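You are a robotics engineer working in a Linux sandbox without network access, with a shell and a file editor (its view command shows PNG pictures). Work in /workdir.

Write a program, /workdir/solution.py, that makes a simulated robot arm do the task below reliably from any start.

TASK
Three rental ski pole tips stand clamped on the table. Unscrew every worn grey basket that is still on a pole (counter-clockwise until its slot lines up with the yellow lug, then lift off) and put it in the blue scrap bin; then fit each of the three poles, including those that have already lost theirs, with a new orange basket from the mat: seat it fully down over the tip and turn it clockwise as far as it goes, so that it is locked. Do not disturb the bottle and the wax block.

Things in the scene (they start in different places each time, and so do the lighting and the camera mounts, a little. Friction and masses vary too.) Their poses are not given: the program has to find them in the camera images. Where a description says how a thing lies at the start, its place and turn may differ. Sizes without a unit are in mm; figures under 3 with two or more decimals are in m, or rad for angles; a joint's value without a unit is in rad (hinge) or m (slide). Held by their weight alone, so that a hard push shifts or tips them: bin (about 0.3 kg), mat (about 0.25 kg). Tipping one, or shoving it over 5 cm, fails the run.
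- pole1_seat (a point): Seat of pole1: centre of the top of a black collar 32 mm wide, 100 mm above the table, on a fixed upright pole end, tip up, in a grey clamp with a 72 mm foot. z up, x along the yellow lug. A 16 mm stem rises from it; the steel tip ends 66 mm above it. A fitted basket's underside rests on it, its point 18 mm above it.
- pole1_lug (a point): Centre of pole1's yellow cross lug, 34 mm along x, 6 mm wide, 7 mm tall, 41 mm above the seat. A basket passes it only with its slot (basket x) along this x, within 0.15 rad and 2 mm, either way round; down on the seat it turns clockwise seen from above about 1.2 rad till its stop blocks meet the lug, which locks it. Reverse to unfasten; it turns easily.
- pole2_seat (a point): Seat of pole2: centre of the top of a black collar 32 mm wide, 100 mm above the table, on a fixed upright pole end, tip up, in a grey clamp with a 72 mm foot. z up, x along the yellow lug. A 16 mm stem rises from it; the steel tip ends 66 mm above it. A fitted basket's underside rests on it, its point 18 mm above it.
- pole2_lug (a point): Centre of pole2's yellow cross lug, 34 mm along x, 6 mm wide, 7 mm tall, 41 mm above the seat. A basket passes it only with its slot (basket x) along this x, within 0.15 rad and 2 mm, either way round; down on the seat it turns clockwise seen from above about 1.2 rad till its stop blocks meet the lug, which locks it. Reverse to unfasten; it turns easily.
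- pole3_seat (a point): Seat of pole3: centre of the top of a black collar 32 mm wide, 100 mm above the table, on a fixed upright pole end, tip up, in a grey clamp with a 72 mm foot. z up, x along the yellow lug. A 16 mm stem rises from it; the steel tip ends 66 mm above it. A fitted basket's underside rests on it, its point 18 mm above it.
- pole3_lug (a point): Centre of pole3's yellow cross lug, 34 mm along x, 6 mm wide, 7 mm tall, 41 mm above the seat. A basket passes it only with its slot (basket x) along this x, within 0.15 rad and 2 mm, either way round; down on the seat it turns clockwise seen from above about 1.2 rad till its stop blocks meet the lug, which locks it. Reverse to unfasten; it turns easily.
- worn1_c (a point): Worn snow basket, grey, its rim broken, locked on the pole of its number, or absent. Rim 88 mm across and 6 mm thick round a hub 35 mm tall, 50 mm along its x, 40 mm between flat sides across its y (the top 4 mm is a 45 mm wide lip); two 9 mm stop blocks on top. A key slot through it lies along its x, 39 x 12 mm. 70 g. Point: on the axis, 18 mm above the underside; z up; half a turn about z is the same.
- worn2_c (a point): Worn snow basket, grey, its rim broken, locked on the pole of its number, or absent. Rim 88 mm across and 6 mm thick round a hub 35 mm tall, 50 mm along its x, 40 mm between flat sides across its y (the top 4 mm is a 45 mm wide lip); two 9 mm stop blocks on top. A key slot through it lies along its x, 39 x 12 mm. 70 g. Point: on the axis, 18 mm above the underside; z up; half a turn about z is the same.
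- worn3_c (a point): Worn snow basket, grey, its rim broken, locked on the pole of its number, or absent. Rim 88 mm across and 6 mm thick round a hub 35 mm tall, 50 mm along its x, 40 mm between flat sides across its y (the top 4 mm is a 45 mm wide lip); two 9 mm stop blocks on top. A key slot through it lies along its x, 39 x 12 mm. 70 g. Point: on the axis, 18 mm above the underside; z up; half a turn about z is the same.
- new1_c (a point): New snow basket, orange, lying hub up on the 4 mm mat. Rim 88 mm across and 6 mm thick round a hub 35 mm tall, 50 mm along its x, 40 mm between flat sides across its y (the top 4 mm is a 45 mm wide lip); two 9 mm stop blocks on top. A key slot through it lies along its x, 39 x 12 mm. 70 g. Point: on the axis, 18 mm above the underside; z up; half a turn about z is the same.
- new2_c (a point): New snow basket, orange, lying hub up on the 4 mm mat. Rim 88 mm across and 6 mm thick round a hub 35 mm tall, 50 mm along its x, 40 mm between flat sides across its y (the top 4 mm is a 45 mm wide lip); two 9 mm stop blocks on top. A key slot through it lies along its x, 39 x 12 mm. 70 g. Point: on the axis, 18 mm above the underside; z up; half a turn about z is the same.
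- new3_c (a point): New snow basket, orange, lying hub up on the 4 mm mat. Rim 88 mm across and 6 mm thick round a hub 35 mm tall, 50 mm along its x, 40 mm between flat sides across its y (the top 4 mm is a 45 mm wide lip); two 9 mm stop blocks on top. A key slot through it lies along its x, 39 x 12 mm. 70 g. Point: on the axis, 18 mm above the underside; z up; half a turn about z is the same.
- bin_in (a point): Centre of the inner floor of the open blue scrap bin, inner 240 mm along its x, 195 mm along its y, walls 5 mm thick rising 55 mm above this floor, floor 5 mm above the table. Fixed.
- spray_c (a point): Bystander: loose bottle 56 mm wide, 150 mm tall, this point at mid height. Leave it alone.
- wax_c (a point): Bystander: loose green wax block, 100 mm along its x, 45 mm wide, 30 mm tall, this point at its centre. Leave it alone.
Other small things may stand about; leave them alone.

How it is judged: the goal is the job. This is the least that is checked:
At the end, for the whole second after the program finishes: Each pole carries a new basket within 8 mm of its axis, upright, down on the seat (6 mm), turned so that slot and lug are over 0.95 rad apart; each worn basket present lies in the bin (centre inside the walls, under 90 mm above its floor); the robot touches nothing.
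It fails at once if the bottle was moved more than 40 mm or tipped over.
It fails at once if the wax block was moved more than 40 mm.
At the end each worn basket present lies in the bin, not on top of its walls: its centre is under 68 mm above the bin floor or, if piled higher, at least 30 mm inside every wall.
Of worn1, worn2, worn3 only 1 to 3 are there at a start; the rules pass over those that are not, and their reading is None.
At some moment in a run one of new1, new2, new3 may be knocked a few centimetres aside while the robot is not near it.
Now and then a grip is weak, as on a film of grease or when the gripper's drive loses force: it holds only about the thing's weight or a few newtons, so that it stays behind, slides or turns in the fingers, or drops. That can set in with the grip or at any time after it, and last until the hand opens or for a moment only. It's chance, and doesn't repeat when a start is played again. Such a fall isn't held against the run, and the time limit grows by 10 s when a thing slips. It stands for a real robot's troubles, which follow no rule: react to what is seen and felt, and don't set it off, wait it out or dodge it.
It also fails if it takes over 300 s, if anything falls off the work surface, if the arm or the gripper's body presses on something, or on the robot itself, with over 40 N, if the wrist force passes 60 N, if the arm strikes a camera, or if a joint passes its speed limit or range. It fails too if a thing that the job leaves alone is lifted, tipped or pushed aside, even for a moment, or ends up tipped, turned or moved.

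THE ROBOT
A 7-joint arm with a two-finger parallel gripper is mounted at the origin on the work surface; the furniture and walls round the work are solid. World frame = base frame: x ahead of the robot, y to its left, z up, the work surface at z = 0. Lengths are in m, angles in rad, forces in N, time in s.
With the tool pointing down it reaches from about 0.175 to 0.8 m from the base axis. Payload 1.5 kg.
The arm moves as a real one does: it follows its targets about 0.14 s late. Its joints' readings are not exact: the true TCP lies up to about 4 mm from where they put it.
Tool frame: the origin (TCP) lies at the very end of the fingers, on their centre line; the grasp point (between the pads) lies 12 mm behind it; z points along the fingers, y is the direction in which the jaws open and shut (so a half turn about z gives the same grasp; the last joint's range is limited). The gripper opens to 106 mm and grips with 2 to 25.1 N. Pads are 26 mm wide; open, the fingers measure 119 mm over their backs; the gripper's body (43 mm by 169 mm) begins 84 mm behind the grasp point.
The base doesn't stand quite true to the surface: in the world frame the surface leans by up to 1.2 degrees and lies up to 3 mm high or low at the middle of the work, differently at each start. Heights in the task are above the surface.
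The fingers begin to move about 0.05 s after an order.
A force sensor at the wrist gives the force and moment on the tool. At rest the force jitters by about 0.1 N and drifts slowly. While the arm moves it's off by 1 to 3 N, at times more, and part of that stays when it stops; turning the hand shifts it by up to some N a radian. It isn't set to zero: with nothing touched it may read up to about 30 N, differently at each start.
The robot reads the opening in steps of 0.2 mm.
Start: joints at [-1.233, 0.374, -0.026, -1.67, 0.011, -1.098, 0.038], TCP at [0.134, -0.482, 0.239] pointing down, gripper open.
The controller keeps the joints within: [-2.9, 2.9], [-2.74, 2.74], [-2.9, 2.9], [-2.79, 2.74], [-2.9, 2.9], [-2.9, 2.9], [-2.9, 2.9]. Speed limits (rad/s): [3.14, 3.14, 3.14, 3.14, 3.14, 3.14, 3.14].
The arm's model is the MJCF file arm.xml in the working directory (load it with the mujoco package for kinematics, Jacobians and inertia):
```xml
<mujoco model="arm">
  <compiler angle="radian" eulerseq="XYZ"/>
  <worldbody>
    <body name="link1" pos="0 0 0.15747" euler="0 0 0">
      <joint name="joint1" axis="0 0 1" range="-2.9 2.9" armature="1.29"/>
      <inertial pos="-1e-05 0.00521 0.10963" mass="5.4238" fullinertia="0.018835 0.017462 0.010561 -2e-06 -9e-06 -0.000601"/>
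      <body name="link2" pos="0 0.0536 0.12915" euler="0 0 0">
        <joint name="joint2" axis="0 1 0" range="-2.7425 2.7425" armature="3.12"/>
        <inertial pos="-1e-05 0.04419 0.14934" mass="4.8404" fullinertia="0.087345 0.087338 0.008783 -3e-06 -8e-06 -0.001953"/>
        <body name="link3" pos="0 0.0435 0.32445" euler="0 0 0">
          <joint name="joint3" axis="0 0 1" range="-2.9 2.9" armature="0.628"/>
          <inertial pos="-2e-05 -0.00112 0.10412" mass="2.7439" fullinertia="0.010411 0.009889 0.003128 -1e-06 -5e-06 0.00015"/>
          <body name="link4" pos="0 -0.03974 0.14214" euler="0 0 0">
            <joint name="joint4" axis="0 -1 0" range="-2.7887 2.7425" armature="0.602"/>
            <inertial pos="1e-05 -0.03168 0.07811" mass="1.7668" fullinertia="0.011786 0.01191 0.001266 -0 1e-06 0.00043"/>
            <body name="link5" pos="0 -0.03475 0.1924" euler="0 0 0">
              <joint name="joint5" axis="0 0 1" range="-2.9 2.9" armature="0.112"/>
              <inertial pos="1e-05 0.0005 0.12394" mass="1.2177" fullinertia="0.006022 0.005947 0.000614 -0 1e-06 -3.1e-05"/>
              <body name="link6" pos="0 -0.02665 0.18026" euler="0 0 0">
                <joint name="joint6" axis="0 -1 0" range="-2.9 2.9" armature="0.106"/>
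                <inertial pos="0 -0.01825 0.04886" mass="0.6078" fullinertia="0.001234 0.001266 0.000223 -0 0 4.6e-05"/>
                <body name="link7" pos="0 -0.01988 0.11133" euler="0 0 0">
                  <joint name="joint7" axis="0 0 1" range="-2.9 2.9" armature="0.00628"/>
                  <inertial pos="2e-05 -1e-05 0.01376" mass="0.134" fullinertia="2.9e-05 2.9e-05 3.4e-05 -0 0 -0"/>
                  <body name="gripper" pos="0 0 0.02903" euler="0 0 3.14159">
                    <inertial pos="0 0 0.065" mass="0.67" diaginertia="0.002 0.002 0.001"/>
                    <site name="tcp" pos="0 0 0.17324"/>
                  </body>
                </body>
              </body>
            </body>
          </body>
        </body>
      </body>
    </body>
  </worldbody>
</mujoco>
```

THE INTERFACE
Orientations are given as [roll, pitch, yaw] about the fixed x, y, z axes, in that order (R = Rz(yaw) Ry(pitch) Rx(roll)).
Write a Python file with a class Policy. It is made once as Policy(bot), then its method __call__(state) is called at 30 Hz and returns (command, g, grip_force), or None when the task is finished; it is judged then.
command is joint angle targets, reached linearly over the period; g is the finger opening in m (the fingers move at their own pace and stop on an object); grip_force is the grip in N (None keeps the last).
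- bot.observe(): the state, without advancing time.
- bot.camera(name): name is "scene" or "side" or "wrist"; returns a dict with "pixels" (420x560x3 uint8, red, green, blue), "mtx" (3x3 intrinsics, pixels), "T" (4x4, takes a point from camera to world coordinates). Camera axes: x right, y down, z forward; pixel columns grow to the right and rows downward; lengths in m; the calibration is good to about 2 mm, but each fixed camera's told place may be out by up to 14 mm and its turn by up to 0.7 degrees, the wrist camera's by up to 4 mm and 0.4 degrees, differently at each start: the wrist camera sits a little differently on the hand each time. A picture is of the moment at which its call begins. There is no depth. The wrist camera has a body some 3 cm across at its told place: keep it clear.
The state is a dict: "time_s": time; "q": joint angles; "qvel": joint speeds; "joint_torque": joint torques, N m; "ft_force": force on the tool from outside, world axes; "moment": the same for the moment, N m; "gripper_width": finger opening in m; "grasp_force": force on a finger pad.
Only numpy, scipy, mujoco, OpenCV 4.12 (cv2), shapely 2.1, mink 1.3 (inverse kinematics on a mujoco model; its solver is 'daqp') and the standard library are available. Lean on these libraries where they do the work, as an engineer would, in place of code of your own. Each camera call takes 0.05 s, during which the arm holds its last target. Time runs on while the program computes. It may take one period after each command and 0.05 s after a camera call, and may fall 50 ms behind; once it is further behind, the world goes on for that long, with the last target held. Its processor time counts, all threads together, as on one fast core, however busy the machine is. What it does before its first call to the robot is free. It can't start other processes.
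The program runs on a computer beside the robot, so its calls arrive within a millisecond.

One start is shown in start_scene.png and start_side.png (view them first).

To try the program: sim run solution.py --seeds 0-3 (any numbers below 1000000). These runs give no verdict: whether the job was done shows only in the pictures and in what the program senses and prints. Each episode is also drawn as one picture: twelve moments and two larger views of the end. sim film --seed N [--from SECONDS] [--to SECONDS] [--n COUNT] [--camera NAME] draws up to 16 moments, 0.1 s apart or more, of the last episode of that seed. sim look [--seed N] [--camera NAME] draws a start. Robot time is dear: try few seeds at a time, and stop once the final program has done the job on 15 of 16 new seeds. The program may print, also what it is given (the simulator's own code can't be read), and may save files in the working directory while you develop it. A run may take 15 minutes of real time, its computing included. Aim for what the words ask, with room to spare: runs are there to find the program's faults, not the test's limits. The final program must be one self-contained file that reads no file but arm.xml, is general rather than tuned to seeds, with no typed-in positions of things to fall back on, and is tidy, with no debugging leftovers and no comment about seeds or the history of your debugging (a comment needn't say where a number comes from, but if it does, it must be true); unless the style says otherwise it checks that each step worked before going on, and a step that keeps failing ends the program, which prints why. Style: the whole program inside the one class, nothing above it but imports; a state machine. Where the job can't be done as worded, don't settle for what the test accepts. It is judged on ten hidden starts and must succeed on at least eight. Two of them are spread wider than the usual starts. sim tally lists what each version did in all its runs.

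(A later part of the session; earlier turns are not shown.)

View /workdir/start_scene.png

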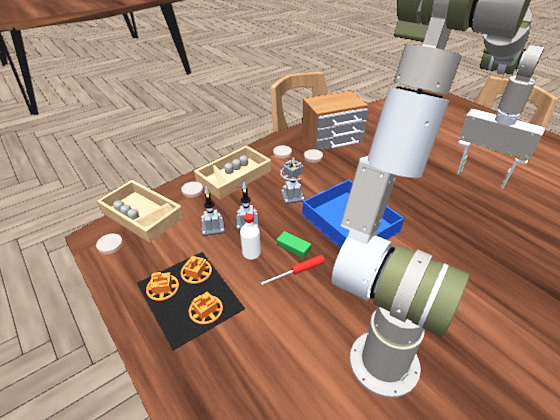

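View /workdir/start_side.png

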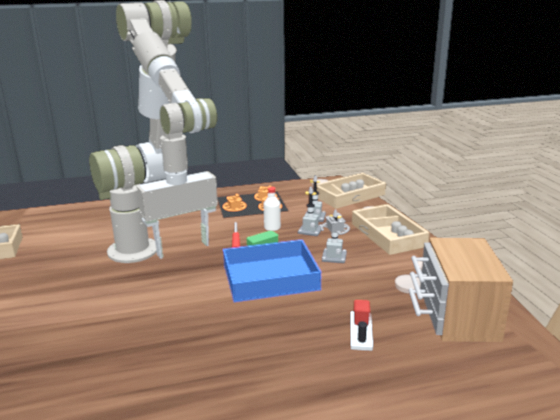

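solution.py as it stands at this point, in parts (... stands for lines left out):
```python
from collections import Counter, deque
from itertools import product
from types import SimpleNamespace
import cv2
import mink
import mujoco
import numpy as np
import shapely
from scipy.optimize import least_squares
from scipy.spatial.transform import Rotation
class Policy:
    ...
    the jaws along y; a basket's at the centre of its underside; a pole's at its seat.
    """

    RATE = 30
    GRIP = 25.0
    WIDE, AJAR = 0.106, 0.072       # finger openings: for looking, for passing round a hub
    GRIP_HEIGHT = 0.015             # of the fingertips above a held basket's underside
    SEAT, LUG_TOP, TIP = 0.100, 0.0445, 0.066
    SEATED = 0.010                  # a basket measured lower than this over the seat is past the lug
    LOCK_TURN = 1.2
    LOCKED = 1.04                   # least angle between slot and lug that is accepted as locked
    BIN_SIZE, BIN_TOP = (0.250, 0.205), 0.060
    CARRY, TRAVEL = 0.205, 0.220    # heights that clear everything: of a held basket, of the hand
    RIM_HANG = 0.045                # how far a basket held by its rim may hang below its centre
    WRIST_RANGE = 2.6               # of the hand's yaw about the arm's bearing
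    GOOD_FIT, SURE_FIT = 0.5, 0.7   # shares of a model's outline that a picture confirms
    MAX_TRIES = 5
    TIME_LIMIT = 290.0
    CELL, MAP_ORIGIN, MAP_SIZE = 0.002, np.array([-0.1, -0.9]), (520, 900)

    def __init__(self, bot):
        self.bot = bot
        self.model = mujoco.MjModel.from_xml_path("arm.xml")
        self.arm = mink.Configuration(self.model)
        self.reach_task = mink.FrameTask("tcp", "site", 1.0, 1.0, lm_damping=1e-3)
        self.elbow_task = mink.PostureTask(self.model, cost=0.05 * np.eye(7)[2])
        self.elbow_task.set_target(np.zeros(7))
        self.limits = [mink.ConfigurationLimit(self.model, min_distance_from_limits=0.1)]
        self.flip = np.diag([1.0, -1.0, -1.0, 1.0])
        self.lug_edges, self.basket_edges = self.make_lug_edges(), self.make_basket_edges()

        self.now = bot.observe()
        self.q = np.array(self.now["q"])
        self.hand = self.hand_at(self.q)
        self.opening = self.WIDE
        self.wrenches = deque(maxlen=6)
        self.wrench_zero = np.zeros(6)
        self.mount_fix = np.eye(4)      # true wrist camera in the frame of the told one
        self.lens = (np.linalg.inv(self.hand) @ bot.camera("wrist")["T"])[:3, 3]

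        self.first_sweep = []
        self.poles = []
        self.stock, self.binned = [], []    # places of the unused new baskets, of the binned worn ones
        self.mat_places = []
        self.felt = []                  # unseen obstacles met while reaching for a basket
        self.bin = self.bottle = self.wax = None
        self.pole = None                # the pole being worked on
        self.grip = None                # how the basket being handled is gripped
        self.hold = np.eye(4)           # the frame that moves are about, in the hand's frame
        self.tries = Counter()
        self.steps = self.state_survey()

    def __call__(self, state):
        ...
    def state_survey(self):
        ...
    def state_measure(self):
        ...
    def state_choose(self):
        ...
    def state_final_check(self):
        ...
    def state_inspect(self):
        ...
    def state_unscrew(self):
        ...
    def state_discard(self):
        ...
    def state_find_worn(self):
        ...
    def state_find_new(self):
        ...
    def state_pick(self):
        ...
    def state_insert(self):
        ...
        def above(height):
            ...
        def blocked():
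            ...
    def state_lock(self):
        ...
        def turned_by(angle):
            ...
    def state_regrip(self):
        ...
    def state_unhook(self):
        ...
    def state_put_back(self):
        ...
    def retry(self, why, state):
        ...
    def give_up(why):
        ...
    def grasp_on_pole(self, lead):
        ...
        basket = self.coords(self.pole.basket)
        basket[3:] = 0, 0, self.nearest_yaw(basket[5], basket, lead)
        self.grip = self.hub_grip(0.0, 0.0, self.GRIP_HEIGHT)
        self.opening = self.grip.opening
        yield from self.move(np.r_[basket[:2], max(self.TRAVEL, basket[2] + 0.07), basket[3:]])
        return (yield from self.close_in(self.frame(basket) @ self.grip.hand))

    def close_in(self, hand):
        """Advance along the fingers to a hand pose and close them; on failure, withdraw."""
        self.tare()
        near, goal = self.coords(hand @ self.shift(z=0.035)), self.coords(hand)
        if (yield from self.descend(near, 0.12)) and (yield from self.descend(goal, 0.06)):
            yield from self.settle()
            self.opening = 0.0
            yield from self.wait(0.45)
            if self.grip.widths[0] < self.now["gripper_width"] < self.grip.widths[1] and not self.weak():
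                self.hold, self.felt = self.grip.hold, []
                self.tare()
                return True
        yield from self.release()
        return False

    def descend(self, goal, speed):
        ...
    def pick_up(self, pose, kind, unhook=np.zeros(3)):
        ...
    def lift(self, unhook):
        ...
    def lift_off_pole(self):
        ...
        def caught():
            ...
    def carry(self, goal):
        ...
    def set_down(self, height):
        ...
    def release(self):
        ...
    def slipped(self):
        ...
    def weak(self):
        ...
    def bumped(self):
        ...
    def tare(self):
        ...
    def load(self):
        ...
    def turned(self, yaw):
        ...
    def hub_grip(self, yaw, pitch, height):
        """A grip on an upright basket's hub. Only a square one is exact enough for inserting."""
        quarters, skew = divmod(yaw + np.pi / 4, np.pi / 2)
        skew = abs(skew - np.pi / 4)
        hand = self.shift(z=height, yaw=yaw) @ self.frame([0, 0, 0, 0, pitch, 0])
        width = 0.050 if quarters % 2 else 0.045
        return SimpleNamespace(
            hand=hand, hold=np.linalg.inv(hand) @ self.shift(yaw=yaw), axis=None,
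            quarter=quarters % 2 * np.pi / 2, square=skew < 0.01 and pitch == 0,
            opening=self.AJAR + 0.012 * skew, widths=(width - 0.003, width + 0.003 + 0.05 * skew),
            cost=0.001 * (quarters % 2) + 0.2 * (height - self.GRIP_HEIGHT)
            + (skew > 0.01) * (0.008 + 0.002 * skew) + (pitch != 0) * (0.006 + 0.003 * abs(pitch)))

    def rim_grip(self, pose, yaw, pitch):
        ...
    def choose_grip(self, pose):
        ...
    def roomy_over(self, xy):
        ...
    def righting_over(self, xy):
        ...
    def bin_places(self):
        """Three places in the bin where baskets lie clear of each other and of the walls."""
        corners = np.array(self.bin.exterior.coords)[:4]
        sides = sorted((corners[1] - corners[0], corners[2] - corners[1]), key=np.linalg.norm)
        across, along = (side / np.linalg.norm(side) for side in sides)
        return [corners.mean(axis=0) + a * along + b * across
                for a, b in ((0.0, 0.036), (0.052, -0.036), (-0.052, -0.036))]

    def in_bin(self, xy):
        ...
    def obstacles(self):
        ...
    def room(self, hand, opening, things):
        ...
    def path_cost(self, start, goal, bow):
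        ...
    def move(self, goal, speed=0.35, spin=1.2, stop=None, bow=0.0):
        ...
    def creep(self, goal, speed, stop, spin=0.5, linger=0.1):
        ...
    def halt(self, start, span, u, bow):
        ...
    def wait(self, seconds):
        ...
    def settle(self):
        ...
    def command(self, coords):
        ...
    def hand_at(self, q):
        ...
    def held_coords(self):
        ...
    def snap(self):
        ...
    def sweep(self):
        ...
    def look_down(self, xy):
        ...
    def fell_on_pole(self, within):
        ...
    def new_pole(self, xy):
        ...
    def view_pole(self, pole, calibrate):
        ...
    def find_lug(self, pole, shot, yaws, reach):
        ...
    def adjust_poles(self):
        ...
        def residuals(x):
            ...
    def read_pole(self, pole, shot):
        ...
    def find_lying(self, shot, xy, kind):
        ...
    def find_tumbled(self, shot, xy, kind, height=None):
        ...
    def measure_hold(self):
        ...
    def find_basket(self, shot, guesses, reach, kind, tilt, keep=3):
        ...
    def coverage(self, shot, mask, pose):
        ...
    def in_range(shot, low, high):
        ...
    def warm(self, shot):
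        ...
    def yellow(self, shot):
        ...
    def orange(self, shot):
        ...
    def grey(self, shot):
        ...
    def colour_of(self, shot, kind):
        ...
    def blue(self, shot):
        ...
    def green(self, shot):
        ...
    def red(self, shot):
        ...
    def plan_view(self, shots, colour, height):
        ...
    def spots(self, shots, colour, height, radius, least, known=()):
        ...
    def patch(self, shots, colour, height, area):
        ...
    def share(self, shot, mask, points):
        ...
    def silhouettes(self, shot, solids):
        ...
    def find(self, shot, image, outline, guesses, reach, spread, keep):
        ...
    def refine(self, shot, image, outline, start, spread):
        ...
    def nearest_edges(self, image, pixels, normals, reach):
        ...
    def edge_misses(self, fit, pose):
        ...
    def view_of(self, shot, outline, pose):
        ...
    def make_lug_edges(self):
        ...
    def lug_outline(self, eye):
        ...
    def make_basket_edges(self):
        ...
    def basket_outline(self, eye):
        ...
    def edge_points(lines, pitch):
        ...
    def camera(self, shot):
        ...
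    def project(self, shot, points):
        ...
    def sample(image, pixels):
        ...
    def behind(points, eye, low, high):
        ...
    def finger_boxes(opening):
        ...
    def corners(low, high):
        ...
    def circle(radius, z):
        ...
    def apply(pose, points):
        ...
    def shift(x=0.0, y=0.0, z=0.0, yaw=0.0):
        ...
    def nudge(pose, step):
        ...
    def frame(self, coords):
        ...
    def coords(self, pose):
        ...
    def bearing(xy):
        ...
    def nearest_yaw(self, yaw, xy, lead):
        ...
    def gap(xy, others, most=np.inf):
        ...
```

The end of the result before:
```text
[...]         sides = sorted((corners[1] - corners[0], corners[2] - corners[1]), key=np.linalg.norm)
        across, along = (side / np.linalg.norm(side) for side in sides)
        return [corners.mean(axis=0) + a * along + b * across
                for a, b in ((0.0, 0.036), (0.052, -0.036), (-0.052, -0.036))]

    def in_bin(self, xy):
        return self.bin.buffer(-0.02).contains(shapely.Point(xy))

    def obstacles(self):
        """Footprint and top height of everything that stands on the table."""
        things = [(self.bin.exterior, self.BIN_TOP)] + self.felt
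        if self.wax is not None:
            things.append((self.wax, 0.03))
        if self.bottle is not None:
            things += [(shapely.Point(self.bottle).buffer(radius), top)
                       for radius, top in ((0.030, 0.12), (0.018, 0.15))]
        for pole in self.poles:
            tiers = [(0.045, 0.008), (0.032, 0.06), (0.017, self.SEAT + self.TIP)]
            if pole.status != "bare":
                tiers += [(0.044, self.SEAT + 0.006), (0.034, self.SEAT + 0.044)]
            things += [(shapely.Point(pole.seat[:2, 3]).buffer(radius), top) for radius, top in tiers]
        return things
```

```bash
cd /workdir; python - <<'E'
from dev.ed import Ed
e=Ed()
e.rep('''        self.first_sweep = []
        self.poles = []
        self.stock, self.binned = [], []    # places of the unused new baskets, of the binned worn ones
        self.mat_places = []
''','''        self.first_sweep = []           # pictures of the table as it was found
        self.poles = []
        self.stock = []                 # where the unused new baskets lie
        self.mat_places = []            # where they lay at first
        self.binned = []                # where worn baskets lie in the bin
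''')
e.rep('"""Three places in the bin where baskets lie clear of each other and of the walls."""','"""Three places in the bin that are clear of each other and of the walls, then its corners."""')
e.rep('''        return [corners.mean(axis=0) + a * along + b * across
                for a, b in ((0.0, 0.036), (0.052, -0.036), (-0.052, -0.036))]''','''        places = [(0.0, 0.036), (0.052, -0.036), (-0.052, -0.036), *product((0.063, -0.063), (0.04, -0.04))]
        return [corners.mean(axis=0) + a * along + b * across for a, b in places]''')
e.rep('''    SEAT, LUG_TOP, TIP = 0.100, 0.0445, 0.066
''','''    SEAT = 0.100                    # above the table
    LUG_TOP, TIP = 0.0445, 0.066    # above the seat
''')
e.rep('''    CELL, MAP_ORIGIN, MAP_SIZE = 0.002, np.array([-0.1, -0.9]), (520, 900)
''','''    CELL, MAP_ORIGIN, MAP_SIZE = 0.002, np.array([-0.1, -0.9]), (520, 900)  # grid of the plan views
''')
e.rep('''    def close_in(self, hand):''','''    def close_in(self, hand):''')
e.rep('''        """A grip on an upright basket's hub. Only a square one is exact enough for inserting."""''','''        """A grip on an upright basket's hub. Only a square one is exact enough for inserting.

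        Its 'hand' is the hand's pose in the basket's frame, 'hold' the carried frame in the hand's,
        'widths' the range of finger readings to expect and 'cost' how much room it is worth giving up
        to avoid it.
        """''')
e.save()
E
sed -n 560,1200p solution.py; sim run solution.py --seeds 1000-1007
```

```text
                       for radius, top in ((0.030, 0.12), (0.018, 0.15))]
        for pole in self.poles:
            tiers = [(0.045, 0.008), (0.032, 0.06), (0.017, self.SEAT + self.TIP)]
            if pole.status != "bare":
                tiers += [(0.044, self.SEAT + 0.006), (0.034, self.SEAT + 0.044)]
            things += [(shapely.Point(pole.seat[:2, 3]).buffer(radius), top) for radius, top in tiers]
        return things

    def room(self, hand, opening, things):
        """Least sideways gap between the hand and the things tall enough to meet it."""
        parts = self.finger_boxes(opening) + [
            ((-0.022, y, 0.094), (0.022, y + 0.085, 0.17)) for y in (-0.085, 0.0)] + [
            (self.lens - 0.018, self.lens + 0.018)]
        gap = np.inf
        for low, high in parts:
            corners = self.apply(hand, self.corners(low, high))
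            outline = shapely.multipoints(corners[:, :2]).convex_hull
            gap = min([gap] + [outline.distance(shape) for shape, top in things
                               if top + 0.004 > corners[:, 2].min()])
        return gap

    def path_cost(self, start, goal, bow):
        u = np.linspace(0, 1, 25)[:, None]
        path = (start + u * (goal - start) + np.sin(np.pi * u) * bow)[:, :2]
        reach = np.linalg.norm(path, axis=1)
        cost = np.linalg.norm(bow) + 5 * np.sum(np.maximum(0, np.maximum(0.3 - reach, reach - 0.7)))
        hazards = [(pole.seat[:2, 3], 1.0) for pole in self.poles if pole is not self.pole]
        if self.bottle is not None:
            hazards.append((self.bottle, 2.0))
        if self.wax is not None:
            hazards.append((np.array(self.wax.centroid.coords[0]), 0.3))
        for xy, weight in hazards:
            cost += weight * np.sum(np.maximum(0, 0.1 - np.linalg.norm(path - xy, axis=1)))
        return cost

    # ------------------------------------------------------------------ motion

    def move(self, goal, speed=0.35, spin=1.2, stop=None, bow=0.0):
        """Take the held frame smoothly to the goal coordinates; True if stop() cut it short."""
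        start = self.held_coords()
        span = goal - start
        seconds = 0.25 + max(np.linalg.norm(span[:3]) / speed, np.linalg.norm(span[3:]) / spin)
        for u in np.linspace(0, 1, int(seconds * self.RATE) + 1)[1:]:
            u = u ** 3 * (10 - 15 * u + 6 * u ** 2)
            self.command(start + u * span + np.sin(np.pi * u) * bow)
            yield
            if stop and stop():
                yield from self.halt(start, span, u, bow)
                return True
        return False

    def creep(self, goal, speed, stop, spin=0.5, linger=0.1):
        """Like move, but at a steady pace, for feeling a contact."""
        start = self.held_coords()
        span = goal - start
        ticks = 1 + self.RATE * max(np.linalg.norm(span[:3]) / speed, np.linalg.norm(span[3:]) / spin)
        for tick in range(1, int(ticks + linger * self.RATE) + 2):
            u = min(1.0, tick / ticks)
            self.command(start + u * span)
            yield
            if stop():
                yield from self.halt(start, span, u, 0.0)
                return True
        return False

    def halt(self, start, span, u, bow):
        """Take the target back along its path to where the lagging arm has got to."""
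        reached = self.coords(self.hand_at(self.now["q"]) @ self.hold)
        path = [start + v * span + np.sin(np.pi * v) * bow for v in np.linspace(0, u, 400)]
        back = min(path, key=lambda point: np.linalg.norm((point - reached) * [1, 1, 1, .1, .1, .1]))
        if np.linalg.norm(back[:3] - path[-1][:3]) < 0.015 or self.bumped():
            self.command(back)
        yield from self.wait(0.2)

    def wait(self, seconds):
        for _ in range(round(seconds * self.RATE)):
            yield

    def settle(self):
        yield from self.wait(0.4)
        self.tare()

    def command(self, coords):
        self.hand = self.frame(coords) @ np.linalg.inv(self.hold)
        self.reach_task.set_target(mink.SE3.from_matrix(self.hand @ self.flip))
        self.arm.update(self.q)
        for _ in range(3):
            step = mink.solve_ik(self.arm, [self.reach_task, self.elbow_task], 1.0, "daqp", 1e-6,
                                 limits=self.limits)
            self.arm.integrate_inplace(step, 1.0)
        step = self.arm.q - self.q
        self.q = self.q + step / max(1.0, np.abs(step).max() * self.RATE / 2.6)

    def hand_at(self, q):
        self.arm.update(np.asarray(q))
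        return self.arm.get_transform_frame_to_world("tcp", "site").as_matrix() @ self.flip

    def held_coords(self):
        return self.coords(self.hand @ self.hold)

    # ------------------------------------------------------------------ looking

    def snap(self):
        """A wrist picture; 'clear' marks the pixels that the fingers do not cover."""
        now, picture = self.bot.observe(), self.bot.camera("wrist")
        shot = SimpleNamespace(
            rgb=picture["pixels"].astype(np.float32), mtx=picture["mtx"], told=picture["T"],
            hsv=cv2.cvtColor(picture["pixels"], cv2.COLOR_RGB2HSV), hand=self.hand_at(now["q"]))
        fingers = [(np.subtract(low, 0.003), np.add(high, 0.003))
                   for low, high in self.finger_boxes(now["gripper_width"])]
        shot.clear = ~self.silhouettes(shot, [self.apply(shot.hand, self.corners(*box)) for box in fingers])
        return shot

    def sweep(self):
        """Overlapping pictures of the whole work area."""
        shots = []
        bearings = np.linspace(-0.9, 0.9, 7)
        for bearing in bearings if self.hand[1, 3] < 0 else bearings[::-1]:
            yield from self.move(np.r_[0.57 * np.cos(bearing), 0.57 * np.sin(bearing), 0.42, 0, 0, bearing],
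                                 speed=0.4)
            yield from self.wait(0.3)
            shot = self.snap()
            shot.bearing = bearing
            shots.append(shot)
        return sorted(shots, key=lambda shot: shot.bearing)

    def look_down(self, xy):
        """A picture from straight above a point."""
        yaw = self.bearing(xy)
        if np.linalg.norm(xy) < 0.3:
            yaw += np.pi / 2
        offset = self.apply(self.shift(yaw=yaw), self.lens)[:2]
        self.opening = self.WIDE
        yield from self.move(np.r_[xy - offset, self.TRAVEL, 0, 0, yaw])
        yield from self.settle()
        return self.snap()

    def fell_on_pole(self, within):
        """Whether a lost basket sits on one of the unfinished poles within a distance of the hand."""
        yield from self.release()
        for pole in [pole for pole in self.poles if pole.status in ("bare", "loose")
                     and np.linalg.norm(pole.seat[:2, 3] - self.hand[:2, 3]) < within]:
            self.read_pole(pole, (yield from self.look_down(pole.seat[:2, 3])))
            if pole.status != "bare":
                return True
        return False

    def new_pole(self, xy):
        return SimpleNamespace(seat=self.shift(*xy, self.SEAT), views=[], status="unknown",
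                               basket=None, kind=None)

    def view_pole(self, pole, calibrate):
        """Collect the lug's edges from above and from a slant; False if there is no lug."""
        shot = yield from self.look_down(pole.seat[:2, 3])
        if not self.find_lug(pole, shot, np.arange(0, np.pi, 0.1), 40):
            return False
        seat = self.coords(pole.seat)
        for twist in (0.0, 1.4, -1.4) if calibrate else (0.0,):
            yield from self.move(np.r_[seat[:2], self.TRAVEL - 0.02, 0, 0, self.bearing(seat) + twist])
            yield from self.settle()
            if not self.find_lug(pole, self.snap(), [seat[5]], 24):
                return False
        return True

    def find_lug(self, pole, shot, yaws, reach):
        """Fit the lug's top face in one picture and keep the edges found."""
        top = self.apply(pole.seat, [0, 0, self.LUG_TOP])
        rows, cols = np.nonzero(self.yellow(shot))
        near = np.linalg.norm(np.c_[cols, rows] - self.project(shot, top), axis=1) < reach + 35
        if near.sum() < 40:
            return False
        colours = shot.rgb[rows[near], cols[near]]
        colour = np.median(colours[colours[:, 1] >= np.median(colours[:, 1])], axis=0)
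        image = np.minimum(np.linalg.norm(shot.rgb - colour, axis=2), 90)[..., None]
        guesses = [self.shift(*pole.seat[:3, 3], yaw) for yaw in yaws]
        fit = max(self.find(shot, image, self.lug_outline, guesses, reach,
                            [0.02, 0.02, 0.003, 1e-4, 1e-4, 0.2], 3), key=lambda fit: fit.support)
        if fit.support < self.SURE_FIT:
            return False
        if not pole.views:
            pole.seat = self.shift(*fit.pose[:3, 3], self.coords(fit.pose)[5])
        pole.views.append(fit)
        return True

    def adjust_poles(self):
        """Solve jointly for the poles' poses and the error of the camera's mount."""
        mount_spread = np.repeat([0.003, 0.001], 3)

        def residuals(x):
            self.mount_fix = self.nudge(np.eye(4), x[:6])
            misses = [x[:6] / mount_spread]
            for pole, seat in zip(self.poles, x[6:].reshape(-1, 4)):
                pole.seat = self.shift(*seat)
                misses += [self.edge_misses(view, pole.seat) for view in pole.views]
            return np.concatenate(misses)

        start = np.concatenate([np.zeros(6)] + [self.coords(pole.seat)[[0, 1, 2, 5]] for pole in self.poles])
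        residuals(least_squares(residuals, start, loss="soft_l1", x_scale=0.001).x)

    def read_pole(self, pole, shot):
        """Set a pole's status, and its basket's pose, from a picture taken straight above it."""
        seat = self.coords(pole.seat)
        hub = self.apply(pole.seat, self.circle(0.021, 0.035))
        pole.kind = "new" if self.share(shot, self.orange(shot), hub) > 0.4 else "worn"
        fits = []
        for heights in ((0.0,), (0.015, 0.03, self.LUG_TOP)):
            if not fits or fits[0].support < self.SURE_FIT:
                fits.append(self.find_basket(shot, [
                    self.shift(*seat[:2], seat[2] + height, yaw)
                    for height in heights for yaw in np.arange(0, np.pi, 0.1)], 12, pole.kind, 0.1))
        if max(fit.support for fit in fits) < self.GOOD_FIT:
            lug = self.apply(pole.seat, self.lug_edges[0] * [0.9, 0, 1])
            if pole.kind == "worn" and self.share(shot, self.warm(shot), lug) > 0.6:
                pole.status = "bare"
                return
            fits.append(self.find_tumbled(shot, seat[:2], pole.kind, seat[2] + 0.05))
        fit = max(fits, key=lambda fit: fit.support)
        pole.basket, basket = fit.pose, self.coords(fit.pose)
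        if fit.support < self.GOOD_FIT:
            pole.status = "unknown"
        elif fit.pose[2, 2] < np.cos(0.3):
            pole.status = "askew"
        elif pole.kind == "worn":
            pole.status = "worn"
        elif basket[2] < seat[2] + self.SEATED and self.LOCKED < (seat[5] - basket[5]) % np.pi < 1.6:
            pole.status = "locked"
        else:
            pole.status = "loose"

    def find_lying(self, shot, xy, kind):
        """The pose of a basket that lies near a point of the table, whichever way up; or None."""
        fit = self.find_basket(
            shot, [self.shift(*xy, 0.002, yaw) for yaw in np.arange(0, np.pi, 0.1)], 24, kind, 0.1)
        if fit.support < self.SURE_FIT or fit.pose[2, 3] > 0.025:
            fit = max(fit, self.find_tumbled(shot, xy, kind), key=lambda fit: fit.support)
        return fit.pose if fit.support > self.GOOD_FIT else None

    def find_tumbled(self, shot, xy, kind, height=None):
        """Fit a basket in any attitude, resting on the table unless its height is given."""
        mask, guesses = self.colour_of(shot, kind), []
        for tilt, leans, spins in ((0.4, 8, 16), (0.8, 12, 12), (1.2, 24, 8), (1.6, 24, 6),
                                   (1.9, 30, 6), (2.1, 30, 8), (2.6, 10, 12), (np.pi, 1, 30)):
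            z = height or max(0.044 * np.sin(tilt), 0.02 * np.sin(tilt) - 0.044 * np.cos(tilt))
            for lean, spin in product(np.arange(leans) * 2 * np.pi / leans, np.arange(spins) * np.pi / spins):
                pose = self.frame([*xy, z, -tilt * np.sin(lean), tilt * np.cos(lean), lean + spin])
                if height is None:
                    pose[:2, 3] -= 0.012 * pose[:2, 2]
                guesses.append(pose)
        likely = [pose for pose in guesses if self.coverage(shot, mask, pose)[1] > 0.35]
        fit = self.find_basket(shot, likely or guesses[:1], 20, kind, 0.4, keep=24)
        for _ in range(2):
            if 0 < fit.support < self.SURE_FIT:
                near = [self.nudge(fit.pose, [0, 0, rise, *tip, 0]) @ self.shift(yaw=spin + quarter)
                        for rise, *tip, spin, quarter in product(
                            (-0.008, 0, 0.008), *[(-0.12, 0, 0.12)] * 3, (0, np.pi / 2))]
                fit = max(fit, self.find_basket(shot, near, 12, kind, 0.2, keep=10),
                          key=lambda fit: fit.support)
        return fit

    def measure_hold(self):
        """See how the basket sits between the fingers; False if it is not fit to be inserted."""
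        shot = self.snap()
        nominal = shot.hand @ self.grip.hold @ self.shift(yaw=-self.grip.quarter)
        fit = self.find_basket(
            shot, [nominal @ self.shift(z=drop) for drop in (0.007, 0.0, -0.007, -0.014)], 16, "new", 0.1)
        hold = np.linalg.inv(shot.hand) @ fit.pose @ self.shift(yaw=self.grip.quarter)
        if (fit.support < self.SURE_FIT or hold[2, 2] < np.cos(0.2) or hold[2, 3] < -0.029
                or np.linalg.norm(hold[:2, 3]) > 0.01):
            return False
        self.hold = hold
        return True

    def find_basket(self, shot, guesses, reach, kind, tilt, keep=3):
        """Fit the basket model near the guessed poses; a fit of the wrong colour gets no support."""
        mask = self.colour_of(shot, kind)
        fits = self.find(shot, shot.rgb, self.basket_outline, guesses, reach,
                         [0.02, 0.02, 0.01, tilt, tilt, 0.3], keep)
        for fit in fits:
            if fit.support and (len(fit.points) < 60 or min(self.coverage(shot, mask, fit.pose)) < 0.4):
                fit.support = 0.0
        return max(fits, key=lambda fit: fit.support)

    def coverage(self, shot, mask, pose):
        """The shares of a basket's rim and of its hub that fall on a mask."""
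        return [self.share(shot, mask, self.apply(pose, self.circle(radius, z)))
                for radius, z in ((0.041, 0.003), (0.020, 0.030))]

    # ------------------------------------------------------------------ colours and maps

    @staticmethod
    def in_range(shot, low, high):
        return cv2.inRange(shot.hsv, low, high) > 0

    def warm(self, shot):
        return self.in_range(shot, (13, 90, 100), (36, 255, 255)) & (shot.rgb[..., 1] - shot.rgb[..., 2] > 62)

    def yellow(self, shot):
< truncated lines 298-352 >
...cv2.circle(plan, cell, cells + 7, 0, -1)
        return found

    def patch(self, shots, colour, height, area):
        """The rectangle round that patch of a colour which is nearest to the given area."""
        plan = (self.plan_view(shots, colour, height) > 0.7).view(np.uint8)
        contours, _ = cv2.findContours(plan, cv2.RETR_EXTERNAL, cv2.CHAIN_APPROX_SIMPLE)
        boxes = [shapely.Polygon(self.MAP_ORIGIN + self.CELL * cv2.boxPoints(cv2.minAreaRect(contour)))
                 for contour in contours]
        return min((box for box in boxes if 0.6 < box.area / area < 1.5),
                   key=lambda box: abs(box.area - area), default=None)

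    def share(self, shot, mask, points):
        """Share of the world points, fingers aside, that fall on a mask."""
        pixels = self.project(shot, points)[None]
        clear = self.sample(shot.clear.astype(np.float32), pixels).ravel()
        return self.sample(mask.astype(np.float32), pixels).ravel() @ clear / max(clear.sum(), 1.0)

    def silhouettes(self, shot, solids):
        """Mask of convex solids, each given by world points."""
        mask = np.zeros(shot.rgb.shape[:2], np.uint8)
        for points in solids:
            if self.apply(np.linalg.inv(self.camera(shot)), points)[:, 2].min() > 0.01:
                hull = cv2.convexHull(np.rint(self.project(shot, points)).astype(np.int32))
                cv2.fillConvexPoly(mask, hull, 1)
        return mask > 0

    # ------------------------------------------------------------------ fitting models to edges

    def find(self, shot, image, outline, guesses, reach, spread, keep):
        """Slide each guess's outline over the picture by up to 'reach' pixels; refine the best."""
        gradient = (cv2.Sobel(image, -1, 1, 0) + 1j * cv2.Sobel(image, -1, 0, 1)).reshape(image.shape) / 8
        field = (gradient ** 2).sum(axis=2) / ((np.abs(gradient) ** 2).sum(axis=2) + 12.0 ** 2)
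        field = cv2.GaussianBlur(np.dstack([field.real, field.imag]).astype(np.float32), (0, 0), 1.3)
        slides = np.array(list(product(np.arange(-reach, reach + 1, 2.0), repeat=2)))
        ranked = []
        for pose in guesses:
            _, pixels, normals = self.view_of(shot, outline, pose)
            if len(pixels) >= 12:
                direction = (normals @ [1, 1j]) ** 2
                scores = self.sample(field, slides[:, None] + pixels).reshape(len(slides), -1) @ np.c_[
                    direction.real, direction.imag].ravel() / np.sqrt(len(pixels))
                ranked.append((scores.max(), pose, slides[scores.argmax()]))
        fits = [SimpleNamespace(pose=guesses[0], support=0.0)]
        for _, pose, slide in sorted(ranked, key=lambda entry: -entry[0])[:keep]:
            eye, moved = self.camera(shot), pose.copy()
            ray = eye[:3, :3] @ np.linalg.solve(shot.mtx, np.r_[self.project(shot, pose[:3, 3]) + slide, 1])
            moved[:3, 3] = eye[:3, 3] + ray * (pose[2, 3] - eye[2, 3]) / ray[2]
            fits.append(self.refine(shot, image, outline, moved, np.array(spread)))
        return fits

    def refine(self, shot, image, outline, start, spread):
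        """Pull a model onto the nearest edges; 'spread' is how far each freedom is likely to be off."""
        step = np.zeros(6)
        for reach in (4.0, 3.0, 2.0, 2.0):
            points, pixels, normals = self.view_of(shot, outline, self.nudge(start, step))
            if len(points) < 12:
                return SimpleNamespace(pose=start, support=0.0)
            offsets, strengths = self.nearest_edges(image, pixels, normals, reach)
            found = strengths > 8
            fit = SimpleNamespace(shot=shot, points=points[found], normals=normals[found],
                                  pixels=(pixels + offsets[:, None] * normals)[found])
            step = least_squares(
                lambda x: np.r_[self.edge_misses(fit, self.nudge(start, x)), x / spread],
                step, loss="cauchy", f_scale=reach / 3, x_scale=spread, max_nfev=8).x
        fit.pose = self.nudge(start, step)
        fit.support = np.sum(np.abs(self.edge_misses(fit, fit.pose)) < 1.0) / len(points)
        return fit

    def nearest_edges(self, image, pixels, normals, reach):
        """Along each normal, the offset and the strength of the most likely edge."""
        along = np.arange(-reach - 2, reach + 2.1, 0.5)
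        profile = self.sample(image, pixels[:, None] + along[:, None] * normals[:, None])
        slope = np.linalg.norm(profile[:, 2:] - profile[:, :-2], axis=2)
        along = along[1:-1]
        is_peak = (slope[:, 2:-2] >= slope[:, 1:-3]) & (slope[:, 2:-2] >= slope[:, 3:-1])
        merit = is_peak * np.sqrt(slope[:, 2:-2]) * np.exp(-0.5 * (along[2:-2] / reach) ** 2)
        window = merit.argmax(axis=1)[:, None] + np.arange(5)
        weights = np.take_along_axis(slope, window, axis=1)
        strengths = weights[:, 2] * is_peak.any(axis=1)
        weights = np.maximum(weights - weights[:, 2:3] / 2, 1e-9)
        return (weights * along[window]).sum(axis=1) / weights.sum(axis=1), strengths

    def edge_misses(self, fit, pose):
        return np.sum((self.project(fit.shot, self.apply(pose, fit.points)) - fit.pixels) * fit.normals, axis=1)

    def view_of(self, shot, outline, pose):
        """A model's visible edge points, with their pixels and their normals in the picture."""
        points, tangents = outline(self.apply(np.linalg.inv(pose), self.camera(shot)[:3, 3]))
        pixels = self.project(shot, self.apply(pose, points))
        ahead = self.project(shot, self.apply(pose, points + 0.001 * tangents)) - pixels
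        normals = ahead[:, ::-1] * [1, -1] / (np.linalg.norm(ahead, axis=1, keepdims=True) + 1e-9)
        # Edges seen end-on crowd together; one point per small cell keeps them from dominating.
        kept = np.unique(pixels // 3 @ [1, 1j], return_index=True)[1]
        kept = kept[self.sample(shot.clear.view(np.uint8), pixels[None, kept]).ravel() > 0]
        return points[kept], pixels[kept], normals[kept]

    def make_lug_edges(self):
        """Points and tangents round the two ends of the lug's top face."""
        return self.edge_points([[(s * 9.5, y, 44.5), (s * 16, y, 44.5)] for s in (1, -1) for y in (3, -3)]
                                + [[(s * 17, -2, 44.5), (s * 17, 2, 44.5)] for s in (1, -1)], 1.2)

    def lug_outline(self, eye):
        points, tangents = self.lug_edges
        seen = np.ones(len(points), bool)
        for height in np.linspace(self.LUG_TOP + 0.001, self.TIP, 8):
            radius = np.interp(height, [self.LUG_TOP, self.TIP], [0.009, 0.003])
            crossing = points + (eye - points) * (height - self.LUG_TOP) / (eye[2] - self.LUG_TOP)
            seen &= np.linalg.norm(crossing[:, :2], axis=1) > radius
        return points[seen], tangents[seen]

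    def make_basket_edges(self):
        """Points and tangents of the hub's outline, the key slot and the four wide spokes."""
        quadrant = [[(0, 22.3, 34.5), (24, 22.3, 34.5)], [(24.8, 0, 34.5), (24.8, 21, 34.5)],
                    [(0, 20, 0), (24, 20, 0)], [(25, 0, 0), (25, 19, 0)],
                    [(25, 20, 7), (25, 20, 30)], [(27, 5, 3), (37, 5, 3)], [(5, 23, 3), (5, 37, 3)]]
        for z in (0, 35):
            quadrant += [[(0, 10, z), (7, 10, z)], [(7.2, 6, z), (7.2, 10, z)],
                         [(8, 6, z), (19, 6, z)], [(19.5, 0, z), (19.5, 5, z)]]
        return self.edge_points([np.multiply(line, (sx, sy, 1)) for line in quadrant
                                 for sx in (1, -1) for sy in (1, -1)], 3.5)

    def basket_outline(self, eye):
        points, tangents = self.basket_edges
        ring = self.circle(0.041, 0.003)
        around = np.cross([0, 0, 1], ring) / 0.041
        flank = np.cross(around, ring - eye)
        flank *= 0.003 / np.linalg.norm(flank, axis=1, keepdims=True)
        points = np.vstack([points, ring + flank, ring - flank])
        tangents = np.vstack([tangents, around, around])
        seen = ~self.behind(points, eye, (-0.0243, -0.0195, 0.001), (0.0243, 0.0195, 0.034))
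        for box in (((-0.0243, -0.0218, 0.031), (0.0243, 0.0218, 0.034)),
                    ((-0.0195, 0.011, 0.035), (0.0025, 0.0195, 0.044)),
                    ((-0.0025, -0.0195, 0.035), (0.0195, -0.011, 0.044))):
            seen &= ~self.behind(points, eye, *box)
        return points[seen], tangents[seen]

    @staticmethod
    def edge_points(lines, pitch):
        """Evenly spaced points (m) and their tangents along lines given in mm."""
        points, tangents = [], []
        for start, end in np.array(lines, float):
            length = np.linalg.norm(end - start)
            count = max(1, round(length / pitch))
            points += [start + (end - start) * (k + 0.5) / count for k in range(count)]
            tangents += [(end - start) / length] * count
        return np.array(points) / 1000, np.array(tangents)

    # ------------------------------------------------------------------ geometry

    def camera(self, shot):
        return shot.told @ self.mount_fix

    def project(self, shot, points):
        eye = self.camera(shot)
        rays = (points - eye[:3, 3]) @ eye[:3, :3] @ shot.mtx.T
        return rays[..., :2] / rays[..., 2:]

    @staticmethod
    def sample(image, pixels):
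        values = cv2.remap(image, pixels.astype(np.float32), None, cv2.INTER_LINEAR)
        return values.reshape(*pixels.shape[:2], -1)

    @staticmethod
    def behind(points, eye, low, high):
        """Which points a box hides from the eye."""
        ends = (np.array([low, high])[:, None] - points) / (eye - points + 1e-12)
        return np.maximum(ends.min(axis=0).max(axis=1), 0) < ends.max(axis=0).min(axis=1)

    @staticmethod
    def finger_boxes(opening):
        """Boxes round both fingers in the hand's frame, each thin at the tip and thick at the root."""
        return [((-0.013, side * opening / 2, low), (0.013, side * (opening / 2 + thickness), high))
                if side > 0 else
                ((-0.013, side * (opening / 2 + thickness), low), (0.013, side * opening / 2, high))
                for side in (1, -1) for thickness, low, high in ((0.009, 0.0, 0.04), (0.016, 0.04, 0.096))]

    @staticmethod
    def corners(low, high):
        return np.array(list(product(*zip(low, high))))

    @staticmethod
    def circle(radius, z):
        angles = np.linspace(0, 2 * np.pi, 48, endpoint=False)
        return np.c_[radius * np.cos(angles), radius * np.sin(angles), np.full(48, z)]

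    @staticmethod
    def apply(pose, points):
        return np.asarray(points) @ pose[:3, :3].T + pose[:3, 3]

    @staticmethod
    def shift(x=0.0, y=0.0, z=0.0, yaw=0.0):
        cos, sin = np.cos(yaw), np.sin(yaw)
        return np.array([[cos, -sin, 0, x], [sin, cos, 0, y], [0, 0, 1, z], [0, 0, 0, 1]])

    @staticmethod
    def nudge(pose, step):
        """A pose moved along and turned about the outer axes, through its own origin."""
        moved = pose.copy()
        moved[:3, 3] += step[:3]
        moved[:3, :3] = cv2.Rodrigues(np.array(step[3:], float))[0] @ pose[:3, :3]
        return moved

    def frame(self, coords):
        """The pose with coordinates x, y, z, tilt about x, tilt about y, yaw."""
        return self.nudge(self.shift(yaw=coords[5]), np.r_[coords[:5], 0])

    def coords(self, pose):
        """Inverse of frame; the yaw is kept within a half turn of the arm's bearing."""
        tilt = Rotation.align_vectors([pose[:3, 2]], [[0, 0, 1]])[0]
        x_axis = tilt.inv().apply(pose[:3, 0])
        bearing = self.bearing(pose[:2, 3])
        yaw = (np.arctan2(x_axis[1], x_axis[0]) - bearing + np.pi) % (2 * np.pi) - np.pi + bearing
        return np.r_[pose[:3, 3], tilt.as_rotvec()[:2], yaw]

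    @staticmethod
    def bearing(xy):
        return np.arctan2(xy[1], xy[0])

    def nearest_yaw(self, yaw, xy, lead):
        """The yaw, give or take half turns, that twists the wrist least once turned on by 'lead'."""
        return yaw - np.pi * np.round((yaw + lead - self.bearing(xy)) / np.pi)

    @staticmethod
    def gap(xy, others, most=np.inf):
        return min([most] + [np.linalg.norm(xy - other) for other in others])
seed 1000: ran (153.66 s, 2.01 s of it while the program computed)
  peaks (forces smoothed over 0.04 s; joint_speed as a share of its limit): {'wrist_N': 10.95, 'joint_speed': 0.66}
  printed:
    42 s: could not grip a worn basket; trying again.
    108 s: could not pick up a new basket; trying again.
    Done: three new baskets locked, 3 worn in the bin.
seed 1001: ran (140.32 s, 1.49 s of it while the program computed)
  peaks (forces smoothed over 0.04 s; joint_speed as a share of its limit): {'wrist_N': 8.72, 'joint_speed': 0.74}
  printed:
    Done: three new baskets locked, 3 worn in the bin.
seed 1002: ran (115.82 s, 2.15 s of it while the program computed)
  peaks (forces smoothed over 0.04 s; joint_speed as a share of its limit): {'wrist_N': 9.35, 'joint_speed': 0.65}
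  printed:
    103 s: a fitted basket is no longer locked; trying again.
    107 s: a new basket is seated but not locked; trying again.
    Done: three new baskets locked, 1 worn in the bin.
seed 1003: ran (118.0 s, 1.68 s of it while the program computed)
  peaks (forces smoothed over 0.04 s; joint_speed as a share of its limit): {'wrist_N': 9.86, 'joint_speed': 0.65}
  printed:
    Done: three new baskets locked, 2 worn in the bin.
seed 1004: ran (151.88 s, 1.97 s of it while the program computed)
  peaks (forces smoothed over 0.04 s; joint_speed as a share of its limit): {'wrist_N': 9.39, 'joint_speed': 0.69}
  printed:
    40 s: could not grip a worn basket; trying again.
    105 s: could not pick up a new basket; trying again.
    Done: three new baskets locked, 3 worn in the bin.
seed 1005: ran (135.01 s, 1.76 s of it while the program computed)
  peaks (forces smoothed over 0.04 s; joint_speed as a share of its limit): {'wrist_N': 9.95, 'joint_speed': 0.65}
  printed:
    Done: three new baskets locked, 3 worn in the bin.
seed 1006: ran (119.72 s, 1.77 s of it while the program computed)
  peaks (forces smoothed over 0.04 s; joint_speed as a share of its limit): {'wrist_N': 9.27, 'joint_speed': 0.76}
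  printed:
    Done: three new baskets locked, 2 worn in the bin.
seed 1007: ran (138.76 s, 1.69 s of it while the program computed)
  peaks (forces smoothed over 0.04 s; joint_speed as a share of its limit): {'wrist_N': 10.81, 'joint_speed': 0.65}
  printed:
    Done: three new baskets locked, 3 worn in the bin.
seed 1000 drawn, picture: /workdir/pics/film_45_1000.png
seed 1001 drawn, picture: /workdir/pics/film_45_1001.png
seed 1002 drawn, picture: /workdir/pics/film_45_1002.png
seed 1003 drawn, picture: /workdir/pics/film_45_1003.png
seed 1004 drawn, picture: /workdir/pics/film_45_1004.png
seed 1005 drawn, picture: /workdir/pics/film_45_1005.png
seed 1006 drawn, picture: /workdir/pics/film_45_1006.png
seed 1007 drawn, picture: /workdir/pics/film_45_1007.png
8 run
```

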